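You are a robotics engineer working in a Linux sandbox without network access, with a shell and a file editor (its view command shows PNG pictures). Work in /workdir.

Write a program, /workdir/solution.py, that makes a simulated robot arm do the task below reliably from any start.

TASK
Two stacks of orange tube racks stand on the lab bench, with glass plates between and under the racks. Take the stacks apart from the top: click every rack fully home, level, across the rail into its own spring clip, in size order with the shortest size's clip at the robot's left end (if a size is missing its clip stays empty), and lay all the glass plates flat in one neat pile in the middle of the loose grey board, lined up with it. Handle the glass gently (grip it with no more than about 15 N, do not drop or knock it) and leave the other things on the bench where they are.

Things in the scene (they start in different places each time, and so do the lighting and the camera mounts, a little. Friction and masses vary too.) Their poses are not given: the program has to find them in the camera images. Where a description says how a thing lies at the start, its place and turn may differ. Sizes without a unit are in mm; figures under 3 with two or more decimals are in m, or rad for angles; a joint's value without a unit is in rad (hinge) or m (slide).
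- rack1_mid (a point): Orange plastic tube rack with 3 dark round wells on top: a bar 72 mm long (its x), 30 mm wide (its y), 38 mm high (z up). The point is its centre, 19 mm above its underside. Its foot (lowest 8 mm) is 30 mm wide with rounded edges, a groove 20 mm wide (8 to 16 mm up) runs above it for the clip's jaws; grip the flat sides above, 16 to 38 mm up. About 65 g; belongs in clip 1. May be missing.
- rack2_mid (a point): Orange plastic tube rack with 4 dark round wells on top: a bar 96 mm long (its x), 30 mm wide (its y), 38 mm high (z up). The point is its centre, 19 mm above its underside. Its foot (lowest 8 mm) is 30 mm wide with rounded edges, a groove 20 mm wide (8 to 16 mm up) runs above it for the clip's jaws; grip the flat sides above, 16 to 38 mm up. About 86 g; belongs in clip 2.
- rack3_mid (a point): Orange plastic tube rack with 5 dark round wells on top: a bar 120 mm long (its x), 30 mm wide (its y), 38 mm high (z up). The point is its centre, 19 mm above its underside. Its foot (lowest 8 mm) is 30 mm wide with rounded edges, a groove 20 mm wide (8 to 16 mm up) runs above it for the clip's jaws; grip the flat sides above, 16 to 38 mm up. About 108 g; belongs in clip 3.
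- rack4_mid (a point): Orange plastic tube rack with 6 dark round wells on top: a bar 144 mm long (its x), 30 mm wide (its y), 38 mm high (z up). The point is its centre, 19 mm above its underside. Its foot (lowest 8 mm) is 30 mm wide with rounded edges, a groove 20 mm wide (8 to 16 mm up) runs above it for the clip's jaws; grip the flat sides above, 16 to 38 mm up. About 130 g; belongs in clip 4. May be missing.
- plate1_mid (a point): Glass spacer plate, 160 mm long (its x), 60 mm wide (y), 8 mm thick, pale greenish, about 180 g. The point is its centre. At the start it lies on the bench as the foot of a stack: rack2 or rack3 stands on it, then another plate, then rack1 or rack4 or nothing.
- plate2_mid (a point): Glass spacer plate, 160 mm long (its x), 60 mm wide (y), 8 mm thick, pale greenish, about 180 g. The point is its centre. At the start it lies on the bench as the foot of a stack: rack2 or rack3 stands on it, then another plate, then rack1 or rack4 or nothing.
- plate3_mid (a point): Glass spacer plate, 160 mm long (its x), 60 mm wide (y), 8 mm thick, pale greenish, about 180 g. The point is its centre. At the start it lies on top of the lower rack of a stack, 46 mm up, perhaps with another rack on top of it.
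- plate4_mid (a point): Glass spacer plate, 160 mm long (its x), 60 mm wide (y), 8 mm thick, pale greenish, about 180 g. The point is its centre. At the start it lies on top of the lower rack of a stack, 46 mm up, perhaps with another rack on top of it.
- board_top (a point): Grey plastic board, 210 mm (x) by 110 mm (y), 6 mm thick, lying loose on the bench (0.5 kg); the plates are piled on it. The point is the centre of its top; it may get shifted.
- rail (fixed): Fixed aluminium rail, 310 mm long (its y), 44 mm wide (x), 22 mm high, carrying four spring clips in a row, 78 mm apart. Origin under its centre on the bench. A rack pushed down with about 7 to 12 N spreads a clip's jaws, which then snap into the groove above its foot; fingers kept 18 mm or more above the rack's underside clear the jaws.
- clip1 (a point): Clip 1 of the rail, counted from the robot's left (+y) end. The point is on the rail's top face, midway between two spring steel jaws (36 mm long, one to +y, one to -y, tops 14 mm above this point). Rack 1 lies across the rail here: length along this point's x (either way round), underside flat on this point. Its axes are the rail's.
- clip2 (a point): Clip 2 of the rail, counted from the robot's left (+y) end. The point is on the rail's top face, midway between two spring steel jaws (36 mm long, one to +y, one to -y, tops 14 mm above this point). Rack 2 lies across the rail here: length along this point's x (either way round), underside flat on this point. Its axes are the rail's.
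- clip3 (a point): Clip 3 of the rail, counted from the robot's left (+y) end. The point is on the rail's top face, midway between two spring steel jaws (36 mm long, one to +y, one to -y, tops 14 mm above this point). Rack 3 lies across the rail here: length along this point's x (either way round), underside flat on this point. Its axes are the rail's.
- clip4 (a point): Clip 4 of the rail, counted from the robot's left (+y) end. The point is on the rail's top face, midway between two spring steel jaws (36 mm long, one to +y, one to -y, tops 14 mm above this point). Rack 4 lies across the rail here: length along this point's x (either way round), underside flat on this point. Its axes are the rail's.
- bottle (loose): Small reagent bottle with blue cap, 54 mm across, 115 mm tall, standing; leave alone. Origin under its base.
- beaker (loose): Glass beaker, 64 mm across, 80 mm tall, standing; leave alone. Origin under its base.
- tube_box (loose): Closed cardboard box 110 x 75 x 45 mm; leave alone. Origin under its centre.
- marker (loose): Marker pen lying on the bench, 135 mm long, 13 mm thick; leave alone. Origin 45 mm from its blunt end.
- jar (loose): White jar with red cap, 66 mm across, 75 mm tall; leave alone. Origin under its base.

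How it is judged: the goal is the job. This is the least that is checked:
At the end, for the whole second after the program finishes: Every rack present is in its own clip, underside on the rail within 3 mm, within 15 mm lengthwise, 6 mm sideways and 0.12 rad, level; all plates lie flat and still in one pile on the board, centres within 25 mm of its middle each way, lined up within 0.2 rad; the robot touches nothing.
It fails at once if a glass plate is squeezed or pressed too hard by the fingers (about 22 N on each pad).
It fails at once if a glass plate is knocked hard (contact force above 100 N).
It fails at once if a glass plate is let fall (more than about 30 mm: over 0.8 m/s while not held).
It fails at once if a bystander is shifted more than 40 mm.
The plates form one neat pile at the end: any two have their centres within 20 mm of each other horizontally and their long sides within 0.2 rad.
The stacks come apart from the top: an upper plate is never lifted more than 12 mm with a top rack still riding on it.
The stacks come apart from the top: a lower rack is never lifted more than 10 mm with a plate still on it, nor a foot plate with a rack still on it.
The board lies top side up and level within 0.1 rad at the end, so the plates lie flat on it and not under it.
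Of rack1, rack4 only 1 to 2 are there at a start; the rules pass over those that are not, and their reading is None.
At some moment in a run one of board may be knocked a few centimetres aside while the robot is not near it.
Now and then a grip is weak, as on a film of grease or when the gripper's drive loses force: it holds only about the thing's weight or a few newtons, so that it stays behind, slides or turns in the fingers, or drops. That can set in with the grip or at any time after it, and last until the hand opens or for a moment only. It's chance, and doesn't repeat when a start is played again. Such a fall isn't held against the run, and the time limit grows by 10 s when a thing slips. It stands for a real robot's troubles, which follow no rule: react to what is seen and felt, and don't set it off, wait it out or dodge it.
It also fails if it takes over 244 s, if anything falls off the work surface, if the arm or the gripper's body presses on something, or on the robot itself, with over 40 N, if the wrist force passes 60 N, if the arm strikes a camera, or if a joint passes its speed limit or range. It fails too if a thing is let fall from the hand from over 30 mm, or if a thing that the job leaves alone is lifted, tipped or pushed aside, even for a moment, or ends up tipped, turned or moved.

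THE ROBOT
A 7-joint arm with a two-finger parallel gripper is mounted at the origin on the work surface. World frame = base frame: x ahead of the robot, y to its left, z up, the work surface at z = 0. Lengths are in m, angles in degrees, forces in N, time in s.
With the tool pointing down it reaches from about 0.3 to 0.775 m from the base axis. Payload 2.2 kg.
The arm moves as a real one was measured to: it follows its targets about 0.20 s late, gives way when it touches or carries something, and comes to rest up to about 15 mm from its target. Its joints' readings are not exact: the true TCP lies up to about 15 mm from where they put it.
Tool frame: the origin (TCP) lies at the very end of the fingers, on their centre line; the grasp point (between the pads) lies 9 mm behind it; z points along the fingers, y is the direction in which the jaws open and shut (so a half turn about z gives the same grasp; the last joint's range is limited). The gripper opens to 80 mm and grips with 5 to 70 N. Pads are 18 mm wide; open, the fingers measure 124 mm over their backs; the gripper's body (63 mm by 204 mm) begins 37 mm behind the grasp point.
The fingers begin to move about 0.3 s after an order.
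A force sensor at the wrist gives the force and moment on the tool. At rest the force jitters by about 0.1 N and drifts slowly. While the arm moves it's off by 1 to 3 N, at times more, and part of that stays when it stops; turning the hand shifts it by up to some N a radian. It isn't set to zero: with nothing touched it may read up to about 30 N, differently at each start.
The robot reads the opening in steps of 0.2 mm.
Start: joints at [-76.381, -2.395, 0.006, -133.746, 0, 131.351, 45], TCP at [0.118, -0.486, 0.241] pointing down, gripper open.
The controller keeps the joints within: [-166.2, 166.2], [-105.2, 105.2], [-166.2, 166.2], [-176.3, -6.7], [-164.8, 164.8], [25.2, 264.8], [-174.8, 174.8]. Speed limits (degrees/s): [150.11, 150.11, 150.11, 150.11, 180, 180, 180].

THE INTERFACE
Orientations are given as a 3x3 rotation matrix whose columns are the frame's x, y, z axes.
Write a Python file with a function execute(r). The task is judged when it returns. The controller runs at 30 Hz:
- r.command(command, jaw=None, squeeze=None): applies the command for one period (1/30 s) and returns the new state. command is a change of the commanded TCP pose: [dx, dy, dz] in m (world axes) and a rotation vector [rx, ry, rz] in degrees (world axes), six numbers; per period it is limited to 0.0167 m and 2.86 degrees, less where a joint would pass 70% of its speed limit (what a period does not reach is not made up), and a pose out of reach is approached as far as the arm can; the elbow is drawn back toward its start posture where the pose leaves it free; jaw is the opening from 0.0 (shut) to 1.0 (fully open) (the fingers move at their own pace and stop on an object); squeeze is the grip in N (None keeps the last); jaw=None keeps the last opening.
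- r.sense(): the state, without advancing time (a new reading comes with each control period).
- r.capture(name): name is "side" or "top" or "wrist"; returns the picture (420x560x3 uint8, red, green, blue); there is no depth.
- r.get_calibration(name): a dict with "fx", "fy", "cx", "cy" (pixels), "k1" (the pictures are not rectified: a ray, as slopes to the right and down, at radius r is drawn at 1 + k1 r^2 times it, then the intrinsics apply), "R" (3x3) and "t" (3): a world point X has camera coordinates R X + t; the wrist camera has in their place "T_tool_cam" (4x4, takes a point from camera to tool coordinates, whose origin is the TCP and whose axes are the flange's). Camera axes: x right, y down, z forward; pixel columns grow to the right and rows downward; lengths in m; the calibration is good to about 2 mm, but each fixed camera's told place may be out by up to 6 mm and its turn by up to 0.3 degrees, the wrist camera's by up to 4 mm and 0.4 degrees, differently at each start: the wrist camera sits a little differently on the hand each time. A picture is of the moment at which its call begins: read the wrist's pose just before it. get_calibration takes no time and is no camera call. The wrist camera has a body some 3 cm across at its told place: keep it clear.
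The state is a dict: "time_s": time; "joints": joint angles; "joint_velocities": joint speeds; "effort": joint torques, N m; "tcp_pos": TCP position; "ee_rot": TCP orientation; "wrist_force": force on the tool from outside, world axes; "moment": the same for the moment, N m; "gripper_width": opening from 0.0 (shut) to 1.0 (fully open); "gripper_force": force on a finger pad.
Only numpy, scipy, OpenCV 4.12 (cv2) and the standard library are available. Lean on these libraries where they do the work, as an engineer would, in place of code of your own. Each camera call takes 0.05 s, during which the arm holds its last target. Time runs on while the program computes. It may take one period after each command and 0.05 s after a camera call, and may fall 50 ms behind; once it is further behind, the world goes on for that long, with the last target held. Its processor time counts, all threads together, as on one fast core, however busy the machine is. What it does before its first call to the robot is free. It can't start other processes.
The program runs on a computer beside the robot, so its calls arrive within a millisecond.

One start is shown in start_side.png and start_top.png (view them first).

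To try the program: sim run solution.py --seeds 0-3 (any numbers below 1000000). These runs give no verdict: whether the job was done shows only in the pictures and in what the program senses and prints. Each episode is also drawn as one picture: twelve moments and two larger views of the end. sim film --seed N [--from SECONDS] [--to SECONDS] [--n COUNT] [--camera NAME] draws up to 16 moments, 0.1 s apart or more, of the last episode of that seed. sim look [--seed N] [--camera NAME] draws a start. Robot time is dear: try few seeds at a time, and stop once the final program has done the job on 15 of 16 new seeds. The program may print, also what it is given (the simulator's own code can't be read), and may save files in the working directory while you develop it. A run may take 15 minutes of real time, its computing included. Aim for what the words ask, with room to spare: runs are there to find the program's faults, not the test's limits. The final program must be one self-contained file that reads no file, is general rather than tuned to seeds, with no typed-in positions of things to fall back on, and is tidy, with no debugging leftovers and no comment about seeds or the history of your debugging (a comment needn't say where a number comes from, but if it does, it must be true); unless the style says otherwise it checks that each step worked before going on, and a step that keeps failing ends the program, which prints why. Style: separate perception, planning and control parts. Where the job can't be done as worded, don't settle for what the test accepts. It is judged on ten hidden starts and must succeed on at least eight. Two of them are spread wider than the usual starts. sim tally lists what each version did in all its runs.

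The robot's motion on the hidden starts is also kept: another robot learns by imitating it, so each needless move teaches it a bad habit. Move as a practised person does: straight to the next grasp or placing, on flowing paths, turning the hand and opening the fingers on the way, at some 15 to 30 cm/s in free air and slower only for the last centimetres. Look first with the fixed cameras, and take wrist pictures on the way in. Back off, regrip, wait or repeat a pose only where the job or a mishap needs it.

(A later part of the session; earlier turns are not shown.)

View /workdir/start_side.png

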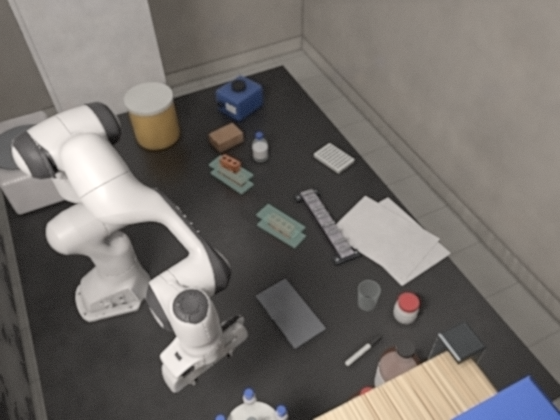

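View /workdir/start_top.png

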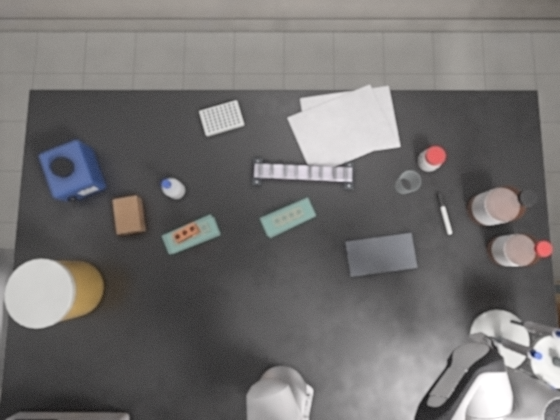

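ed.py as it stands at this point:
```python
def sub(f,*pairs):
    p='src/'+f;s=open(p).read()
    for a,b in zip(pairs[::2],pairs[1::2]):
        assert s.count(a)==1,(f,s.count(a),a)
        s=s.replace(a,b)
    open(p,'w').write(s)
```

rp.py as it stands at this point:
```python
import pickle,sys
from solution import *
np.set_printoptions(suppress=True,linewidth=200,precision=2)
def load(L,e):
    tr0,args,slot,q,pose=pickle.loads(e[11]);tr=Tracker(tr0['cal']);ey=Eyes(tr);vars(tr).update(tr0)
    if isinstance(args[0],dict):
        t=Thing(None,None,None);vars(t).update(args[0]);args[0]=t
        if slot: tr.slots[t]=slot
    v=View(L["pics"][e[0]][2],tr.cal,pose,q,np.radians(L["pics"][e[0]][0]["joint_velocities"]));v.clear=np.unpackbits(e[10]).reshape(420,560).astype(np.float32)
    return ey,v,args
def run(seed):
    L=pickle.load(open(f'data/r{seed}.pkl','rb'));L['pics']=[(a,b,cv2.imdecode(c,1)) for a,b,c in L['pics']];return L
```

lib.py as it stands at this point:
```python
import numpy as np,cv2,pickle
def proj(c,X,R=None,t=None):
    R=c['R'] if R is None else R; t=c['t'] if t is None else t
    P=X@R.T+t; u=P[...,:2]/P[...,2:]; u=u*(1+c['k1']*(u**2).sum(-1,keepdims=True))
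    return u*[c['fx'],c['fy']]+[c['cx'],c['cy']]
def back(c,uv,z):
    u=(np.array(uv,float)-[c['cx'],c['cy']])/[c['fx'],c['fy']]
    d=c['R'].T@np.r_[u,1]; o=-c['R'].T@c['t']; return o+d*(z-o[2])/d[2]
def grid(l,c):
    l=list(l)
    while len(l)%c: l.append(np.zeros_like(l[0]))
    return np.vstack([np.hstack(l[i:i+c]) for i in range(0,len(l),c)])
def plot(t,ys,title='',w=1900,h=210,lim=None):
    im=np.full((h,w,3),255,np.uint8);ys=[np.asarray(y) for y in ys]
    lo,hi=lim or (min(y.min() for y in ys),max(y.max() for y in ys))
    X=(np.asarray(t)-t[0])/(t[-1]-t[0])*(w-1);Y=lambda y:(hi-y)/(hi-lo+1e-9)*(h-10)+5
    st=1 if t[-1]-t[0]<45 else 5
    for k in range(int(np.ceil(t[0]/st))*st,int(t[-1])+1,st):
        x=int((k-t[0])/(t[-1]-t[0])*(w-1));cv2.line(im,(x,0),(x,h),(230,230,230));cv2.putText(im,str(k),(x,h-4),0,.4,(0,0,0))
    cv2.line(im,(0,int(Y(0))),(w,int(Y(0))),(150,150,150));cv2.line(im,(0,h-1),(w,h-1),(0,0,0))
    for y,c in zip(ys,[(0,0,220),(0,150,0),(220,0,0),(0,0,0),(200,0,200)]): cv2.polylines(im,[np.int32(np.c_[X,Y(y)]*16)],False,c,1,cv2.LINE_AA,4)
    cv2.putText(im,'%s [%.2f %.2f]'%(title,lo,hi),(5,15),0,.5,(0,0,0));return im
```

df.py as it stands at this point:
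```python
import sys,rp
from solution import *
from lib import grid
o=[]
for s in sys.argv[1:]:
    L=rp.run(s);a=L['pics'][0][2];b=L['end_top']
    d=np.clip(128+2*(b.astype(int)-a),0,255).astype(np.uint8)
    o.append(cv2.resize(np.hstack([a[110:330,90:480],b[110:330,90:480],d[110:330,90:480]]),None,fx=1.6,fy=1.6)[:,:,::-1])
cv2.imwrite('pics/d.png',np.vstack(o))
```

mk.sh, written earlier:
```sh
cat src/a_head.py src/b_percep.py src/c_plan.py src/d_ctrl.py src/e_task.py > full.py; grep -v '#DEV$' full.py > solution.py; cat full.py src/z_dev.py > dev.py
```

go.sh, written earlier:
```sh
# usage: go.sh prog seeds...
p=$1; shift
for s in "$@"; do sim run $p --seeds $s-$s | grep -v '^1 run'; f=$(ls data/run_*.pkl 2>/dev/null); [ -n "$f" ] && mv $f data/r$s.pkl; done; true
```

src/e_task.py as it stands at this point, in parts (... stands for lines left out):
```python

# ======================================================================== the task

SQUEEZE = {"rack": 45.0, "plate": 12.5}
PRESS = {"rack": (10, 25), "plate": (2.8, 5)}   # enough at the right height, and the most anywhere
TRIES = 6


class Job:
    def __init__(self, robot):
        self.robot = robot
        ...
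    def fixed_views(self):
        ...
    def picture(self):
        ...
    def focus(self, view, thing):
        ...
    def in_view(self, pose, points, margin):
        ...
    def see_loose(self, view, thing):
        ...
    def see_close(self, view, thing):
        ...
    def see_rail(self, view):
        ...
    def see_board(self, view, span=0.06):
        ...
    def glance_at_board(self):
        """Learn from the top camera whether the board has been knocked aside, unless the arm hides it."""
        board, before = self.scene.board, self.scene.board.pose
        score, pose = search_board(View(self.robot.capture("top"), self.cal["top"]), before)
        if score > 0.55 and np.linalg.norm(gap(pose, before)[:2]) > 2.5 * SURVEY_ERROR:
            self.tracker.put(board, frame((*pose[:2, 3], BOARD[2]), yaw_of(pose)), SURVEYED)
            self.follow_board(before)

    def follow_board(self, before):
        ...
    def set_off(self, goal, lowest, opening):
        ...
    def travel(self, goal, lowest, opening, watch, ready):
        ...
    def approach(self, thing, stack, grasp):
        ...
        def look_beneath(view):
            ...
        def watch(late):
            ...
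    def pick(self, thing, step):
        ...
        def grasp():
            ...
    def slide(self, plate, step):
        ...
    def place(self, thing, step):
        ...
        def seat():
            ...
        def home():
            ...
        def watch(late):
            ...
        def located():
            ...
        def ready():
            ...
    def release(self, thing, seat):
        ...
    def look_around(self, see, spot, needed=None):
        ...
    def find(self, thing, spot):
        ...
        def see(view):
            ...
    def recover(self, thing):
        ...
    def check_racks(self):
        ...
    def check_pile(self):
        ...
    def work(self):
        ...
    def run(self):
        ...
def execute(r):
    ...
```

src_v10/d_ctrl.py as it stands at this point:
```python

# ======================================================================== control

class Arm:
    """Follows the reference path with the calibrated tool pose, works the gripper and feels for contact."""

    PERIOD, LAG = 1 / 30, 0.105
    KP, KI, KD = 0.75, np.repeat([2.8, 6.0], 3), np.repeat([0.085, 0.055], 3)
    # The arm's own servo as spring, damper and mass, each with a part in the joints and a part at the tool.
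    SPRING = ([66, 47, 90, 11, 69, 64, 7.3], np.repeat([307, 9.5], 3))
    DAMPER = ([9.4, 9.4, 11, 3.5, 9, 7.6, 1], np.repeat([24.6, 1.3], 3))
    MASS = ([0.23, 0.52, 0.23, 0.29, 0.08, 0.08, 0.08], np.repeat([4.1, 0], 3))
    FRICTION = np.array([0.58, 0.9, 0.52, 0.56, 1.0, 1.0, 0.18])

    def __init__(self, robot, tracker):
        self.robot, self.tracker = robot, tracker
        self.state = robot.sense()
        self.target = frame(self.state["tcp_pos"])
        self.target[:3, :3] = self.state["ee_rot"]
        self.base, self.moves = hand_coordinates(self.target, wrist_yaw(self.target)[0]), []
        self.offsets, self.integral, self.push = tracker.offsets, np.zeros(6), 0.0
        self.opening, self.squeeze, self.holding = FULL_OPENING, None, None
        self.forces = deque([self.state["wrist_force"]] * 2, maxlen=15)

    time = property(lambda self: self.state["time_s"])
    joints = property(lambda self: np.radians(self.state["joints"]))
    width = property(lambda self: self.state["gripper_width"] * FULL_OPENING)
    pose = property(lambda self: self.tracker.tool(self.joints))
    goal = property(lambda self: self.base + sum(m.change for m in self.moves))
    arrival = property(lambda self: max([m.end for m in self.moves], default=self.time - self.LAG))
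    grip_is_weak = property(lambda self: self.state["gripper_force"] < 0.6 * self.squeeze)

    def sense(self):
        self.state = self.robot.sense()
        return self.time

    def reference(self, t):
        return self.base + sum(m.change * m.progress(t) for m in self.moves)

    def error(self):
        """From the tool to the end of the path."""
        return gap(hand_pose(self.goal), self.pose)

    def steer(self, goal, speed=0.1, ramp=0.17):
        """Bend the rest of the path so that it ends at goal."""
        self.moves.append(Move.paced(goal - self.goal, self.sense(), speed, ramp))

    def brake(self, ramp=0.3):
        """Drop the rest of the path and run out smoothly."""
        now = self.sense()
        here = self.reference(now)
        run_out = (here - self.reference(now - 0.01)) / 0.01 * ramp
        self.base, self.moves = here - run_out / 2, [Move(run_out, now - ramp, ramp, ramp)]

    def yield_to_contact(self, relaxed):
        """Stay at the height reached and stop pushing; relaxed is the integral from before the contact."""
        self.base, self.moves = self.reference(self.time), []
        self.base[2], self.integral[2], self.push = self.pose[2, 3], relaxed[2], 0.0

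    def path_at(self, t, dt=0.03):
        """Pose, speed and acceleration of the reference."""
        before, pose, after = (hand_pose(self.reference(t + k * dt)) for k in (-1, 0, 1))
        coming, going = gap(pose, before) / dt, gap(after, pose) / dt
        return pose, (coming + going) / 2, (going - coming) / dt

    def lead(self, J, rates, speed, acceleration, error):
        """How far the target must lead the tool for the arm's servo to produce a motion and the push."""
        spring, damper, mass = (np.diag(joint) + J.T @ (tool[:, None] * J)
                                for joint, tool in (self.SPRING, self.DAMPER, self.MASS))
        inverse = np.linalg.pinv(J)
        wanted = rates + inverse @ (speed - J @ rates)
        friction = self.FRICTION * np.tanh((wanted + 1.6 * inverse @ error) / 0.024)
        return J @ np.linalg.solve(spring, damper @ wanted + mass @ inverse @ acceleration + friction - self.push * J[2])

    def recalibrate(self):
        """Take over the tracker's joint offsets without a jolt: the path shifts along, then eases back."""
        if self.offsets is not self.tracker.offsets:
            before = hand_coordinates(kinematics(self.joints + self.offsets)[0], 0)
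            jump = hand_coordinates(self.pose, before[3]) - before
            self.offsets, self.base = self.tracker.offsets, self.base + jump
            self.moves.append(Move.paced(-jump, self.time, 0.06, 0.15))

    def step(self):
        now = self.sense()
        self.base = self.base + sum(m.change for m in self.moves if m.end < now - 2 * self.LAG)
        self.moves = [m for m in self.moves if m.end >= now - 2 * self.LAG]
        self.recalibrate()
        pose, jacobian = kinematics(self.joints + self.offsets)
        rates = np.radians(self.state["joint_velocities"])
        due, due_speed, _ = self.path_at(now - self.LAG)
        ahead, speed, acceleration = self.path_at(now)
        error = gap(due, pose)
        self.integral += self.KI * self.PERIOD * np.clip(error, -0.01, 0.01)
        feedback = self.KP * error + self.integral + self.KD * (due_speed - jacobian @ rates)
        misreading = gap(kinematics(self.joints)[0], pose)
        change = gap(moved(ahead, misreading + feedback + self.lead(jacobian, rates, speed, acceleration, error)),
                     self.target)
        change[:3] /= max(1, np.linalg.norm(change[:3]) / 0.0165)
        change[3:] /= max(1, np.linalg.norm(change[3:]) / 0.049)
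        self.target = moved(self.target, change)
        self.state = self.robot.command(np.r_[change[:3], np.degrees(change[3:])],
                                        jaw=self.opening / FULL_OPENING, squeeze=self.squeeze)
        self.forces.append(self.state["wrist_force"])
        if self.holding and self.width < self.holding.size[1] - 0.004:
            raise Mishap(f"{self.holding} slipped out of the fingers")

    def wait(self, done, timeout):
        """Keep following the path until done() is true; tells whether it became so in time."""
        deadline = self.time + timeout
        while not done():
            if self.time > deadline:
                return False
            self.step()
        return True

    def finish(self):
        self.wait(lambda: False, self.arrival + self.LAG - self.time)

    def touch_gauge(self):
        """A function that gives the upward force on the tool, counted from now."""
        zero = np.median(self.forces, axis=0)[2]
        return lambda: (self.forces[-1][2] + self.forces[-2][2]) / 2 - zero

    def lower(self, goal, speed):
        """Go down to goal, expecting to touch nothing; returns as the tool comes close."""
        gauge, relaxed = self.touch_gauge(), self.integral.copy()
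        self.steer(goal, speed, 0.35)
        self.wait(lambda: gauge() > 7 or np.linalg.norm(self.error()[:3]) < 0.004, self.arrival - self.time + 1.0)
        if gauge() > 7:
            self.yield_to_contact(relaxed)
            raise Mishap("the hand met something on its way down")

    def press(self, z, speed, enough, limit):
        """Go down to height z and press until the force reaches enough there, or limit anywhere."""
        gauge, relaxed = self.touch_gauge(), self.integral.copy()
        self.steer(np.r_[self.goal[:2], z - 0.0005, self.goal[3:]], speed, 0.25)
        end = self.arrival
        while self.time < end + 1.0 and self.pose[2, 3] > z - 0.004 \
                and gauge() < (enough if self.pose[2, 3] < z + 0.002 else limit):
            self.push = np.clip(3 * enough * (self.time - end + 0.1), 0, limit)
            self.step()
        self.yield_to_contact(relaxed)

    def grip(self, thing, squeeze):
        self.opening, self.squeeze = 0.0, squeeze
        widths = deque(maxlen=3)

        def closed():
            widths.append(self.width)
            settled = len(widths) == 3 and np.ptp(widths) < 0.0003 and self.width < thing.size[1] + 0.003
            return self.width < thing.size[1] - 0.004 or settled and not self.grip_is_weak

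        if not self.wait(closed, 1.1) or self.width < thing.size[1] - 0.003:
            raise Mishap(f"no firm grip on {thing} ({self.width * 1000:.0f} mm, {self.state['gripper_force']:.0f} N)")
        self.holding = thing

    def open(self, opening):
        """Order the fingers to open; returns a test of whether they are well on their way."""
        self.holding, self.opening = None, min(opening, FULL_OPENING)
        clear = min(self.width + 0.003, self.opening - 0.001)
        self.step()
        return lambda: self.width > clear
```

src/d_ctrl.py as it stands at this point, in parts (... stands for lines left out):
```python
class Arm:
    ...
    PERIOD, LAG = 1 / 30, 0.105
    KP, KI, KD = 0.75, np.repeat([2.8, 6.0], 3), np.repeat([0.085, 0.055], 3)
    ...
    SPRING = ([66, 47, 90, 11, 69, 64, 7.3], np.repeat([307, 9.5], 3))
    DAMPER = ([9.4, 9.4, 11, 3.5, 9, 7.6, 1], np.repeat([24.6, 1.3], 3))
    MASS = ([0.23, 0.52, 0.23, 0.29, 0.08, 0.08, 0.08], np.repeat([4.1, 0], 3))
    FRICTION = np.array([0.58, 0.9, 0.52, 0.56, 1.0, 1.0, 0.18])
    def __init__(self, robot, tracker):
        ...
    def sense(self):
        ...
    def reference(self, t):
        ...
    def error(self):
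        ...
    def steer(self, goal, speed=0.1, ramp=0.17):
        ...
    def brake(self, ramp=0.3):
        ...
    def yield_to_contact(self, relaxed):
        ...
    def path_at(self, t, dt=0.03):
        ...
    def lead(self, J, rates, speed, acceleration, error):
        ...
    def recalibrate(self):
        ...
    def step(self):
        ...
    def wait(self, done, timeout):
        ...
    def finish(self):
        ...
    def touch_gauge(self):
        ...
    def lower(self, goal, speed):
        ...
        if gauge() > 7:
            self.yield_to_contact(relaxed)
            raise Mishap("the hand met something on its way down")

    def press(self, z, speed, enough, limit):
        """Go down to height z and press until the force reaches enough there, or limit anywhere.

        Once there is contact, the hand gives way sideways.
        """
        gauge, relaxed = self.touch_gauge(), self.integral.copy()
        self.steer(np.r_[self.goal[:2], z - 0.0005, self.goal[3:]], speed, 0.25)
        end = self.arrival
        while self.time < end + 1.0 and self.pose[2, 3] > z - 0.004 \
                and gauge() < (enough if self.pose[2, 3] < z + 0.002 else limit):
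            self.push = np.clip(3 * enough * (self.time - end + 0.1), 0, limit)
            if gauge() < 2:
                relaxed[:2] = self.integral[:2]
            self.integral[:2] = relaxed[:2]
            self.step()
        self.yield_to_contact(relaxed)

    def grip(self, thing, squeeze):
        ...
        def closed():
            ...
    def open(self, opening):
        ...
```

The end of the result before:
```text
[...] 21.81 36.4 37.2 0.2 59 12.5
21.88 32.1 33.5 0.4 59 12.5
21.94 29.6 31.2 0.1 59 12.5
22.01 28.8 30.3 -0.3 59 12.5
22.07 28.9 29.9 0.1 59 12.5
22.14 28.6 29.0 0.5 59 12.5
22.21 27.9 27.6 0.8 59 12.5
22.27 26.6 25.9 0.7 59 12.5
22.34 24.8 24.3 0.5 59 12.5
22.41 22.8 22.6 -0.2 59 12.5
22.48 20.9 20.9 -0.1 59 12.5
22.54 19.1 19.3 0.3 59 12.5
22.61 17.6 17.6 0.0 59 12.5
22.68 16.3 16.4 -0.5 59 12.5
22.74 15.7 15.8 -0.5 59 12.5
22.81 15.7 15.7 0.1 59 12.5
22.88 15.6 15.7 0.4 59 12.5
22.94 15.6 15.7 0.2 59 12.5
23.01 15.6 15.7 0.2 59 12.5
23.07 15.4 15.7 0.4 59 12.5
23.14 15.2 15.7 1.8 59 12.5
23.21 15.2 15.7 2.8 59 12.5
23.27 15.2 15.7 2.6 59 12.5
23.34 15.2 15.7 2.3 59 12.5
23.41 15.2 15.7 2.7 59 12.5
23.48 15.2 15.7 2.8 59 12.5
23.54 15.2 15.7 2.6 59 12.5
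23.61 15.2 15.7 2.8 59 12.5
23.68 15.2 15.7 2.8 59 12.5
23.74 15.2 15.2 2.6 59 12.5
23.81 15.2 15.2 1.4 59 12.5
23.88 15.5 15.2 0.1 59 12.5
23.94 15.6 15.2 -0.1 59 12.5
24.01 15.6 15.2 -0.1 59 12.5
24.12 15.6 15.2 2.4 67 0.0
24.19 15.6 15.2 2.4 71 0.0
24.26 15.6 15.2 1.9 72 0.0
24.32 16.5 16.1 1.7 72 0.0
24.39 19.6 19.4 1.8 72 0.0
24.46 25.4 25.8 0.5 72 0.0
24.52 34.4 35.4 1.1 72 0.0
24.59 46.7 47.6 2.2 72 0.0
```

```bash
cd /workdir && cat > e6.py <<'E'
from ed import sub
sub('e_task.py',"score > 0.55","score > 0.8",'PRESS = {"rack": (10, 25), "plate": (2.8, 5)}   # enough at the right height, and the most anywhere','PRESS = {"rack": (10, 25, 30), "plate": (2, 5, 14)}  # enough, limit and rate for Arm.press')
sub('d_ctrl.py',"def press(self, z, speed, enough, limit):","def press(self, z, speed, enough, limit, rate):","        Once there is contact, the hand gives way sideways.","        The push builds up at the given rate. Once there is contact, the hand gives way sideways.",
"np.clip(3 * enough * (self.time - end + 0.1), 0, limit)","np.clip(rate * (self.time - end + 0.15), 0, limit + 3)")
E
python3 e6.py; sed -i 's/.012, 3, 3)/.012, 3, 3, 9)/' src/touch.py; sh mk.sh; sh go.sh dev.py 100 101 102 103
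```

```text
seed 100: ran (69.04 s, 1.07 s of it while the program computed)
  peaks (forces smoothed over 0.04 s; joint_speed as a share of its limit): {'wrist_N': 15.48, 'joint_speed': 0.48}
  printed:
        True 0.004 [0. 0.] (0, 0) 8 0
    rack 4 8.2 True [ 0.3  1.   0.6  1.   0.6 -1.1] [ 0.5  1.   1.   1.  -0.7  1.1]
    12.5 s: the grip on rack 1 is weak
    13.7 s: the grip on rack 1 is weak
        True 0.009 [0. 0.] (0, 0) 8 0
    rack 1 18.0 True [ 0.2  0.7  1.  -1.6 -1.6  3.1] [ 0.7  0.7  1.4 -1.6  1.3  7.7]
    21.8 s: the board has been knocked 37 mm aside
    22.2 s: plate slipped out of the fingers
        True 0.005 [0. 0.] (1, 0) 8 0
    plate 29.0 True [-0.3 -0.1  0.5  0.6  1.4 -1.1] [-0.3 -0.1  0.5  0.7 -0.6 -1.6]
        True 0.002 [0. 0.] (1, 0) 8 0
    plate 36.0 True [0.6 0.2 0.1 0.7 0.4 0.1] [-0.4  0.2 -0.   0.9 -1.2 -0.6]
        True 0.010 [0. 0.] (1, 1) 8 1
    rack 3 43.1 True [ 0.1  0.1  0.3 -1.1 -0.1  1.2] [ 0.3  0.   0.6 -1.1  0.8  3.6]
        True 0.001 [ 0.   -0.21] (1, 0) 8 2
    plate 50.1 True [-0.4 -0.2  0.5  0.4  2.5 -3.8] [-0.7 -0.3  0.4  0.6  0.6  4.1]
        True 0.011 [0. 0.] (1, 1) 8 1
    rack 2 57.2 True [ 0.4 -0.9  0.5  0.6  0.2  0.9] [ 0.5 -0.9  1.   0.6 11.6  0.3]
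        True 0.001 [0.02 0.21] (1, 1) 8 6
    plate 65.9 True [ 0.5  0.2  0.6 -0.3 -3.  -2.9] [0.5 0.2 0.1 0.8 3.  5.3]
    pile [ 1.9  0.6 -0.4  1.1  4.2  5.4]
    Done after 67 s.
seed 100 drawn, picture: /workdir/pics/film_63_100.png
seed 101: ran (55.78 s, 1.21 s of it while the program computed)
  peaks (forces smoothed over 0.04 s; joint_speed as a share of its limit): {'wrist_N': 16.69, 'joint_speed': 0.48}
  printed:
        True 0.005 [0. 0.] (0, 0) 8 1
    rack 4 8.1 True [-0.4  0.4 -0.7  0.6  1.2  0.2] [-0.   0.3 -0.3  0.6  6.7  0.1]
        True 0.001 [0. 0.] (1, 1) 8 1
    plate 16.2 True [ 0.3  0.1  0.   0.4 -0.1 -5.9] [ 0.2  0.1  0.2  0.4  3.2 -6.2]
        True 0.001 [0. 0.] (1, 1) 8 0
    plate 22.6 True [ 0.3 -0.4 -0.5 -0.5 -1.3  0.8] [-0.  -0.5 -0.5 -0.3  3.6  0.4]
        True 0.005 [0. 0.] (1, 0) 8 1
    rack 3 29.8 True [-0.2  0.   0.9  0.5 -0.8  0.8] [-0.3  0.1  1.3  0.5  7.5  0.2]
        True 0.002 [0. 0.] (1, 1) 8 1
    plate 36.6 True [ 0.4 -0.4 -0.2  0.8 -1.4  2.6] [-0.4 -0.3 -0.5  0.9  3.9  1. ]
        True 0.002 [0.02 0.42] (1, 1) 8 7
    rack 2 44.9 True [-0.2  0.1 -1.   1.9  0.3  0.6] [ 0.2  0.1 -0.3  1.9 -7.5  2.3]
        True 0.048 [0.01 0.42] (1, 1) 0 16
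    plate 52.7 True [-0.6 -0.5  0.9 -1.2  3.4 -3. ] [ 1.7 -0.3  0.8 -0.6  3.1  1.3]
    pile [-3.  -0.5  0.8 -0.2 -1.4  1.9]
    Done after 54 s.
seed 101 drawn, picture: /workdir/pics/film_64_101.png
seed 102: ran (17.62 s, 0.73 s of it while the program computed)
  peaks (forces smoothed over 0.04 s; joint_speed as a share of its limit): {'wrist_N': 19.26, 'joint_speed': 0.41}
  printed:
        False inf [0.03 0.  ] (0, 0) 8 407
    Stopped: the place of rack 1 cannot be seen.
seed 102 drawn, picture: /workdir/pics/film_65_102.png
seed 103: ran (61.42 s, 1.02 s of it while the program computed)
  peaks (forces smoothed over 0.04 s; joint_speed as a share of its limit): {'wrist_N': 15.8, 'joint_speed': 0.51}
  printed:
        True 0.013 [0. 0.] (0, 0) 8 0
    rack 4 8.3 True [ 0.2  0.5  0.3 -0.2  0.3 -0.3] [ 0.4  0.5  0.9 -0.2  6.3  2.5]
        True 0.000 [0. 0.] (1, 1) 8 1
    plate 15.5 True [ 0.5  0.2  0.4  0.9 -2.5  1.5] [ 0.7  0.2  0.5  0.9  0.1 -3.3]
        True 0.005 [0. 0.] (1, 0) 8 1
    rack 3 22.9 True [ 0.1  0.1 -0.2  0.  -1.7 -0.4] [-0.   0.2  0.3  0.  -5.6  1.3]
        True 0.001 [0. 0.] (1, 1) 8 1
    plate 30.1 True [ 0.4  0.1  0.4  1.1 -2.4  0.7] [ 0.5  0.2  0.5  1.3  1.8 -1.5]
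    33.5 s: the grip on rack 1 is weak
        True 0.008 [0. 0.] (1, 1) 8 0
    rack 1 38.1 True [-0.8 -0.4 -0.8 -2.9  2.3  1.8] [-0.5 -0.4 -0.3 -2.9  2.9  0.1]
        True 0.002 [0. 0.] (1, 1) 8 1
    plate 44.5 True [-0.7 -0.6 -0.2 -0.2  2.5 -1.6] [-1.1 -0.6 -0.5 -0.   1.9 -1.8]
        True 0.010 [0. 0.] (1, 1) 8 1
    rack 2 51.5 True [-0.6 -0.6 -0.6 -2.   2.3  1. ] [-0.2 -0.6  0.  -2.  -3.3  2.4]
        True 0.002 [0. 0.] (1, 1) 8 1
    plate 58.3 True [-0.7 -0.3  1.7  0.5  0.3 -1.8] [-1.5 -0.4 -0.4  0.5  0.7 -0. ]
    pile [-1.8 -0.2 -0.6  0.8 -0.7  0.2]
    Done after 59 s.
seed 103 drawn, picture: /workdir/pics/film_66_103.png
```

View /workdir/pics/film_65_102.png

View /workdir/pics/film_64_101.png

```bash
cd /workdir && sim tally | tail -2; cat > sv.py <<'E'
from rp import *
from lib import grid
o=[]
for s in sys.argv[1:]:
    L=run(s);vs=[View(L['pics'][i][2],L['cal'][n]) for i,n in enumerate(('top','side'))]
    rail,board,st=survey_rail(vs),survey_board(vs),survey_stacks(vs);by=survey_bystanders(vs,[rail,board]+[k[0] for k in st])
    print(s,rail.pose[:2,3],yaw_of(rail.pose))
    for i,v in enumerate(vs):
        im=cv2.resize(L['pics'][i][2][:,:,::-1],None,fx=1.7,fy=1.7)
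        for t in [rail,board]+sum(st,[]): cv2.polylines(im,[np.int32((v.project(apply(t.pose,corners(t.size)[:4]))+.5)*1.7)],True,(0,0,255))
        for b in by: cv2.circle(im,tuple(np.int32(v.project(np.array([b.x,b.y,b.top]))*1.7)),5,(0,255,255),1)
        o.append(im)
cv2.imwrite('pics/d.png',grid(o,2))
E
python3 sv.py 102 101
```

View /workdir/pics/d.png

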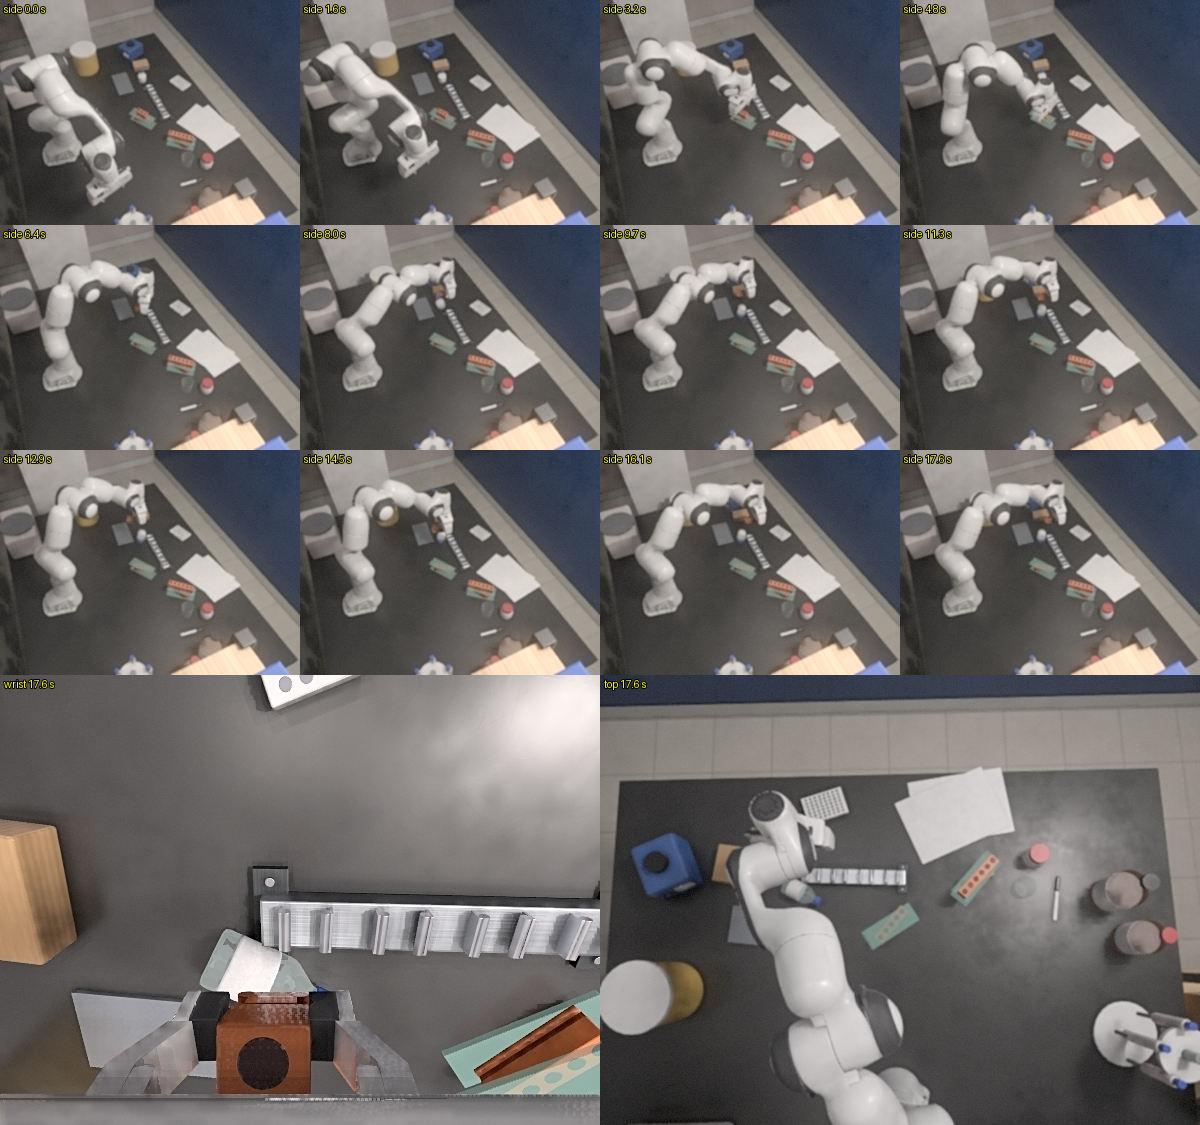

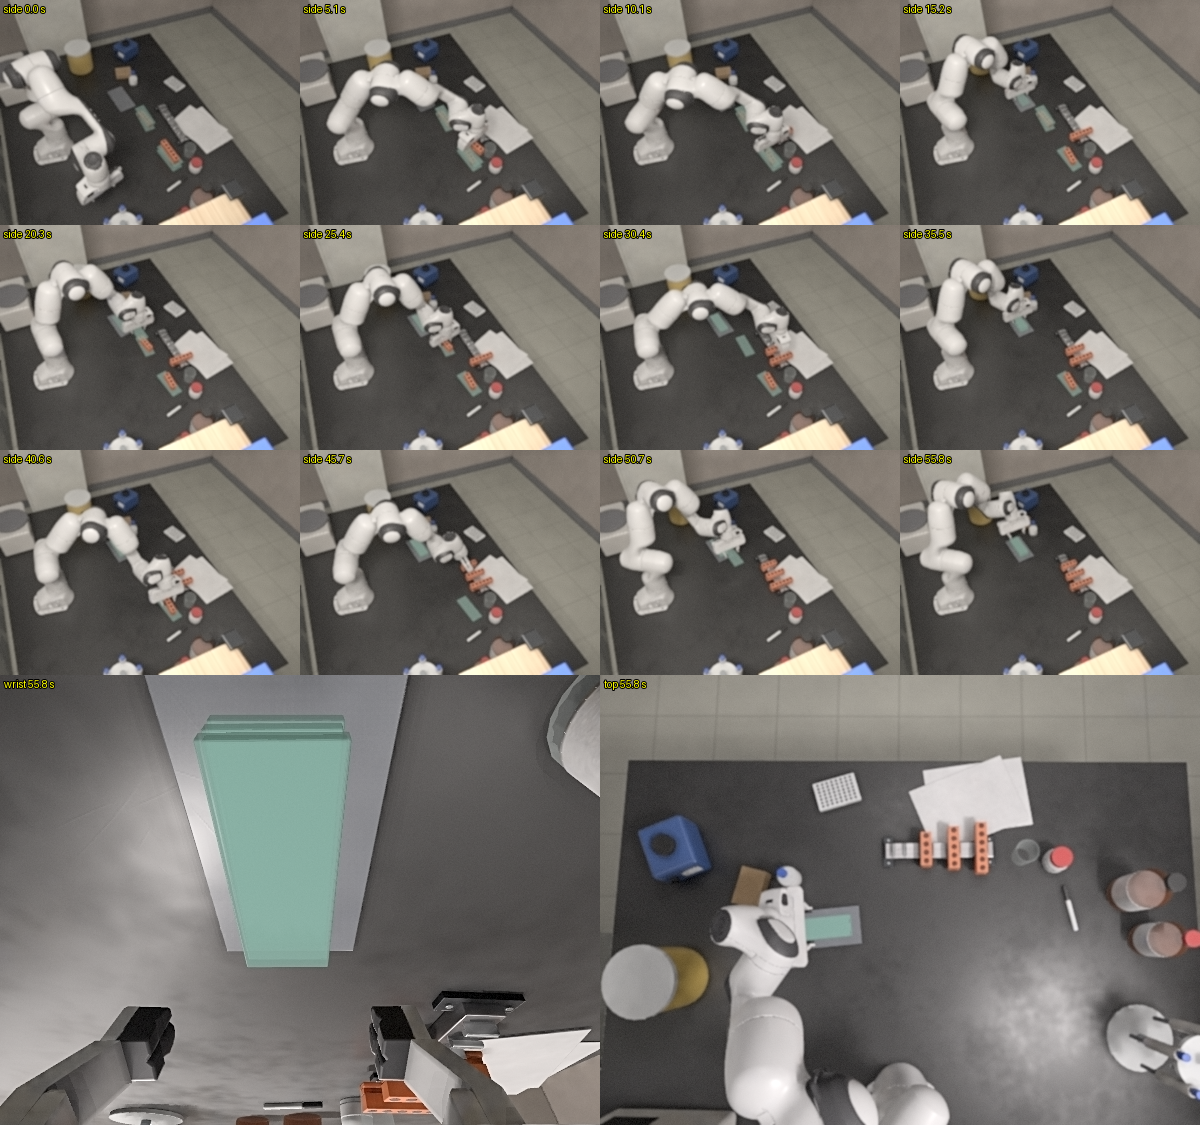

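```text
version 12, dev.py: 4 runs, on seeds 100-103; peak wrist force 19 N, highest fall 0 mm, largest shift of a thing to be left alone 169 mm
The program as it stands hasn't run.
102 [0.63 0.23] -0.04363323129985824
101 [ 0.67 -0.11] 0.0
```

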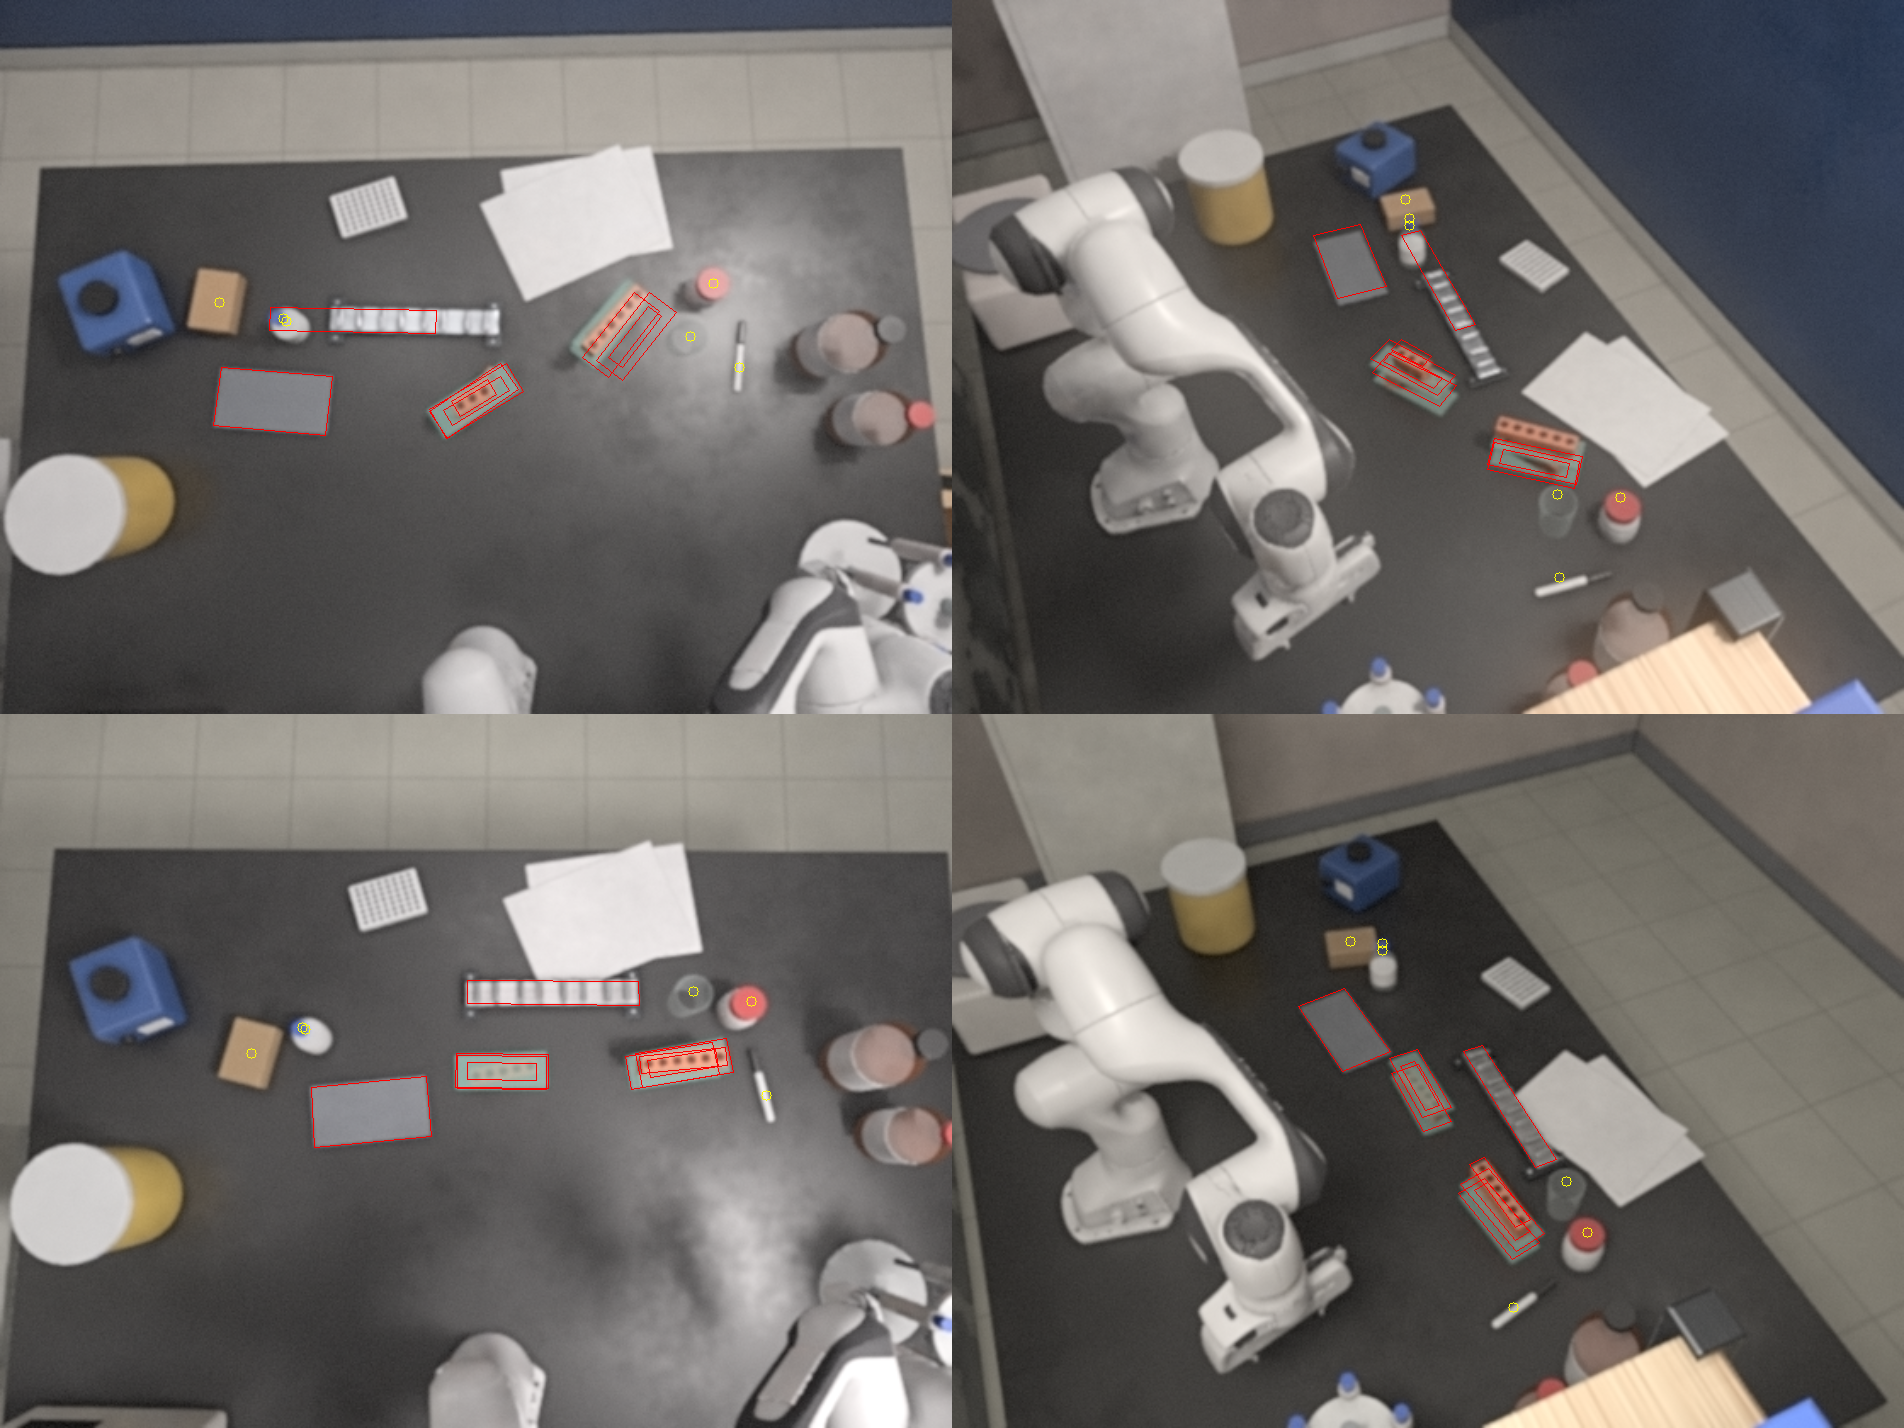

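```bash
cd /workdir && python3 - <<'E'
from rp import *
for s in (100,101,102,103):
    L=run(s);pickle.dump(dict(top=L['pics'][0][2],side=L['pics'][1][2],wrist=L['pics'][2][2],ctop=L['cal']['top'],cside=L['cal']['side'],cwrist=L['cal']['wrist']),open(f'data/s{s}.pkl','wb'))
E
cat grab.py; python3 df.py 100 101 103; cat > t16.py <<'E'
from rp import *
import glob,re
seeds=sorted(int(re.findall(r'\d+',f)[0]) for f in glob.glob('data/s[0-9]*.pkl'))
def views(s):
    d=pickle.load(open(f'data/s{s}.pkl','rb'));return View(d['top'],d['ctop']),View(d['side'],d['cside'])
if __name__=='__main__':
  for name,f in dict(old=lambda vs,g,sp,tu:search_outline([(v,v.grey) for v in vs],g,RAIL,sp,tu,.005,25,weakest=.3),
      top=lambda vs,g,sp,tu:search_outline([(vs[0],vs[0].grey)],g,RAIL,sp,tu,.004,25,weakest=.5),
      top2=lambda vs,g,sp,tu:search_outline([(vs[0],vs[0].grey)],g,RAIL,sp,tu,.004,40,weakest=.5,fill=200)).items():
    R=[]
    for s in seeds:
        vs=views(s);sc,p=f(vs,frame((*REACH_MIDDLE,RAIL[2])),.35,fan(60,2.5))
        alt=max(f(vs,p@frame((0,d,0)),.012,fan(3,2.5))[0] for d in np.r_[-.2:-.025:.02,.03:.2:.02])
        R.append((s,sc,sc-alt,p[0,3],p[1,3],yaw_of(p)))
    R=np.array(R);print(name,R[:,1].min(),R[np.argsort(R[:,2])[:5],:3].tolist(),R[R[:,0]==102],R[:,3:].min(0),R[:,3:].max(0))
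E
python3 t16.py
```

View /workdir/pics/d.png

```text
import numpy as np, pickle, os, time, cv2
def execute(r):
    d={'s':r.sense()}
    for n in ('top','side','wrist'):
        d[n]=r.capture(n); d['c'+n]=r.get_calibration(n)
    d['top2']=r.capture('top')
    k=len([f for f in os.listdir('/workdir/data') if f.startswith('g')])
    pickle.dump(d,open('/workdir/data/g%d_%d.pkl'%(time.time()*1000,os.getpid()),'wb'))

old 0.5005650520324707 [[102.0, 0.6599273681640625, 0.06863921880722046], [1.0, 0.5669465065002441, 0.09350645542144775], [24.0, 0.5676607489585876, 0.17386770248413086], [10.0, 0.6134748458862305, 0.20846140384674072], [43.0, 0.5391048789024353, 0.2100628912448883]] [[102.     0.66   0.07   0.63   0.23  -0.04]] [ 0.51 -0.13 -0.13] [0.69 0.23 0.13]
top 0.6305890679359436 [[6.0, 0.7766562104225159, 0.24171918630599976], [102.0, 0.9188092350959778, 0.2497953176498413], [11.0, 0.7493565082550049, 0.2751922607421875], [101.0, 0.7682944536209106, 0.2880821228027344], [10.0, 0.7879308462142944, 0.33943235874176025]] [[102.     0.92   0.25   0.63   0.12  -0.04]] [ 0.52 -0.13 -0.13] [0.69 0.12 0.13]
top2 0.9938808679580688 [[6.0, 1.1727815866470337, 0.27303510904312134], [102.0, 1.3294177055358887, 0.3401169180870056], [11.0, 1.1147786378860474, 0.3621821999549866], [10.0, 1.1526156663894653, 0.3789708614349365], [101.0, 1.1685001850128174, 0.3918067216873169]] [[102.     1.33   0.34   0.63   0.12  -0.04]] [ 0.52 -0.13 -0.13] [0.69 0.12 0.13]
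```

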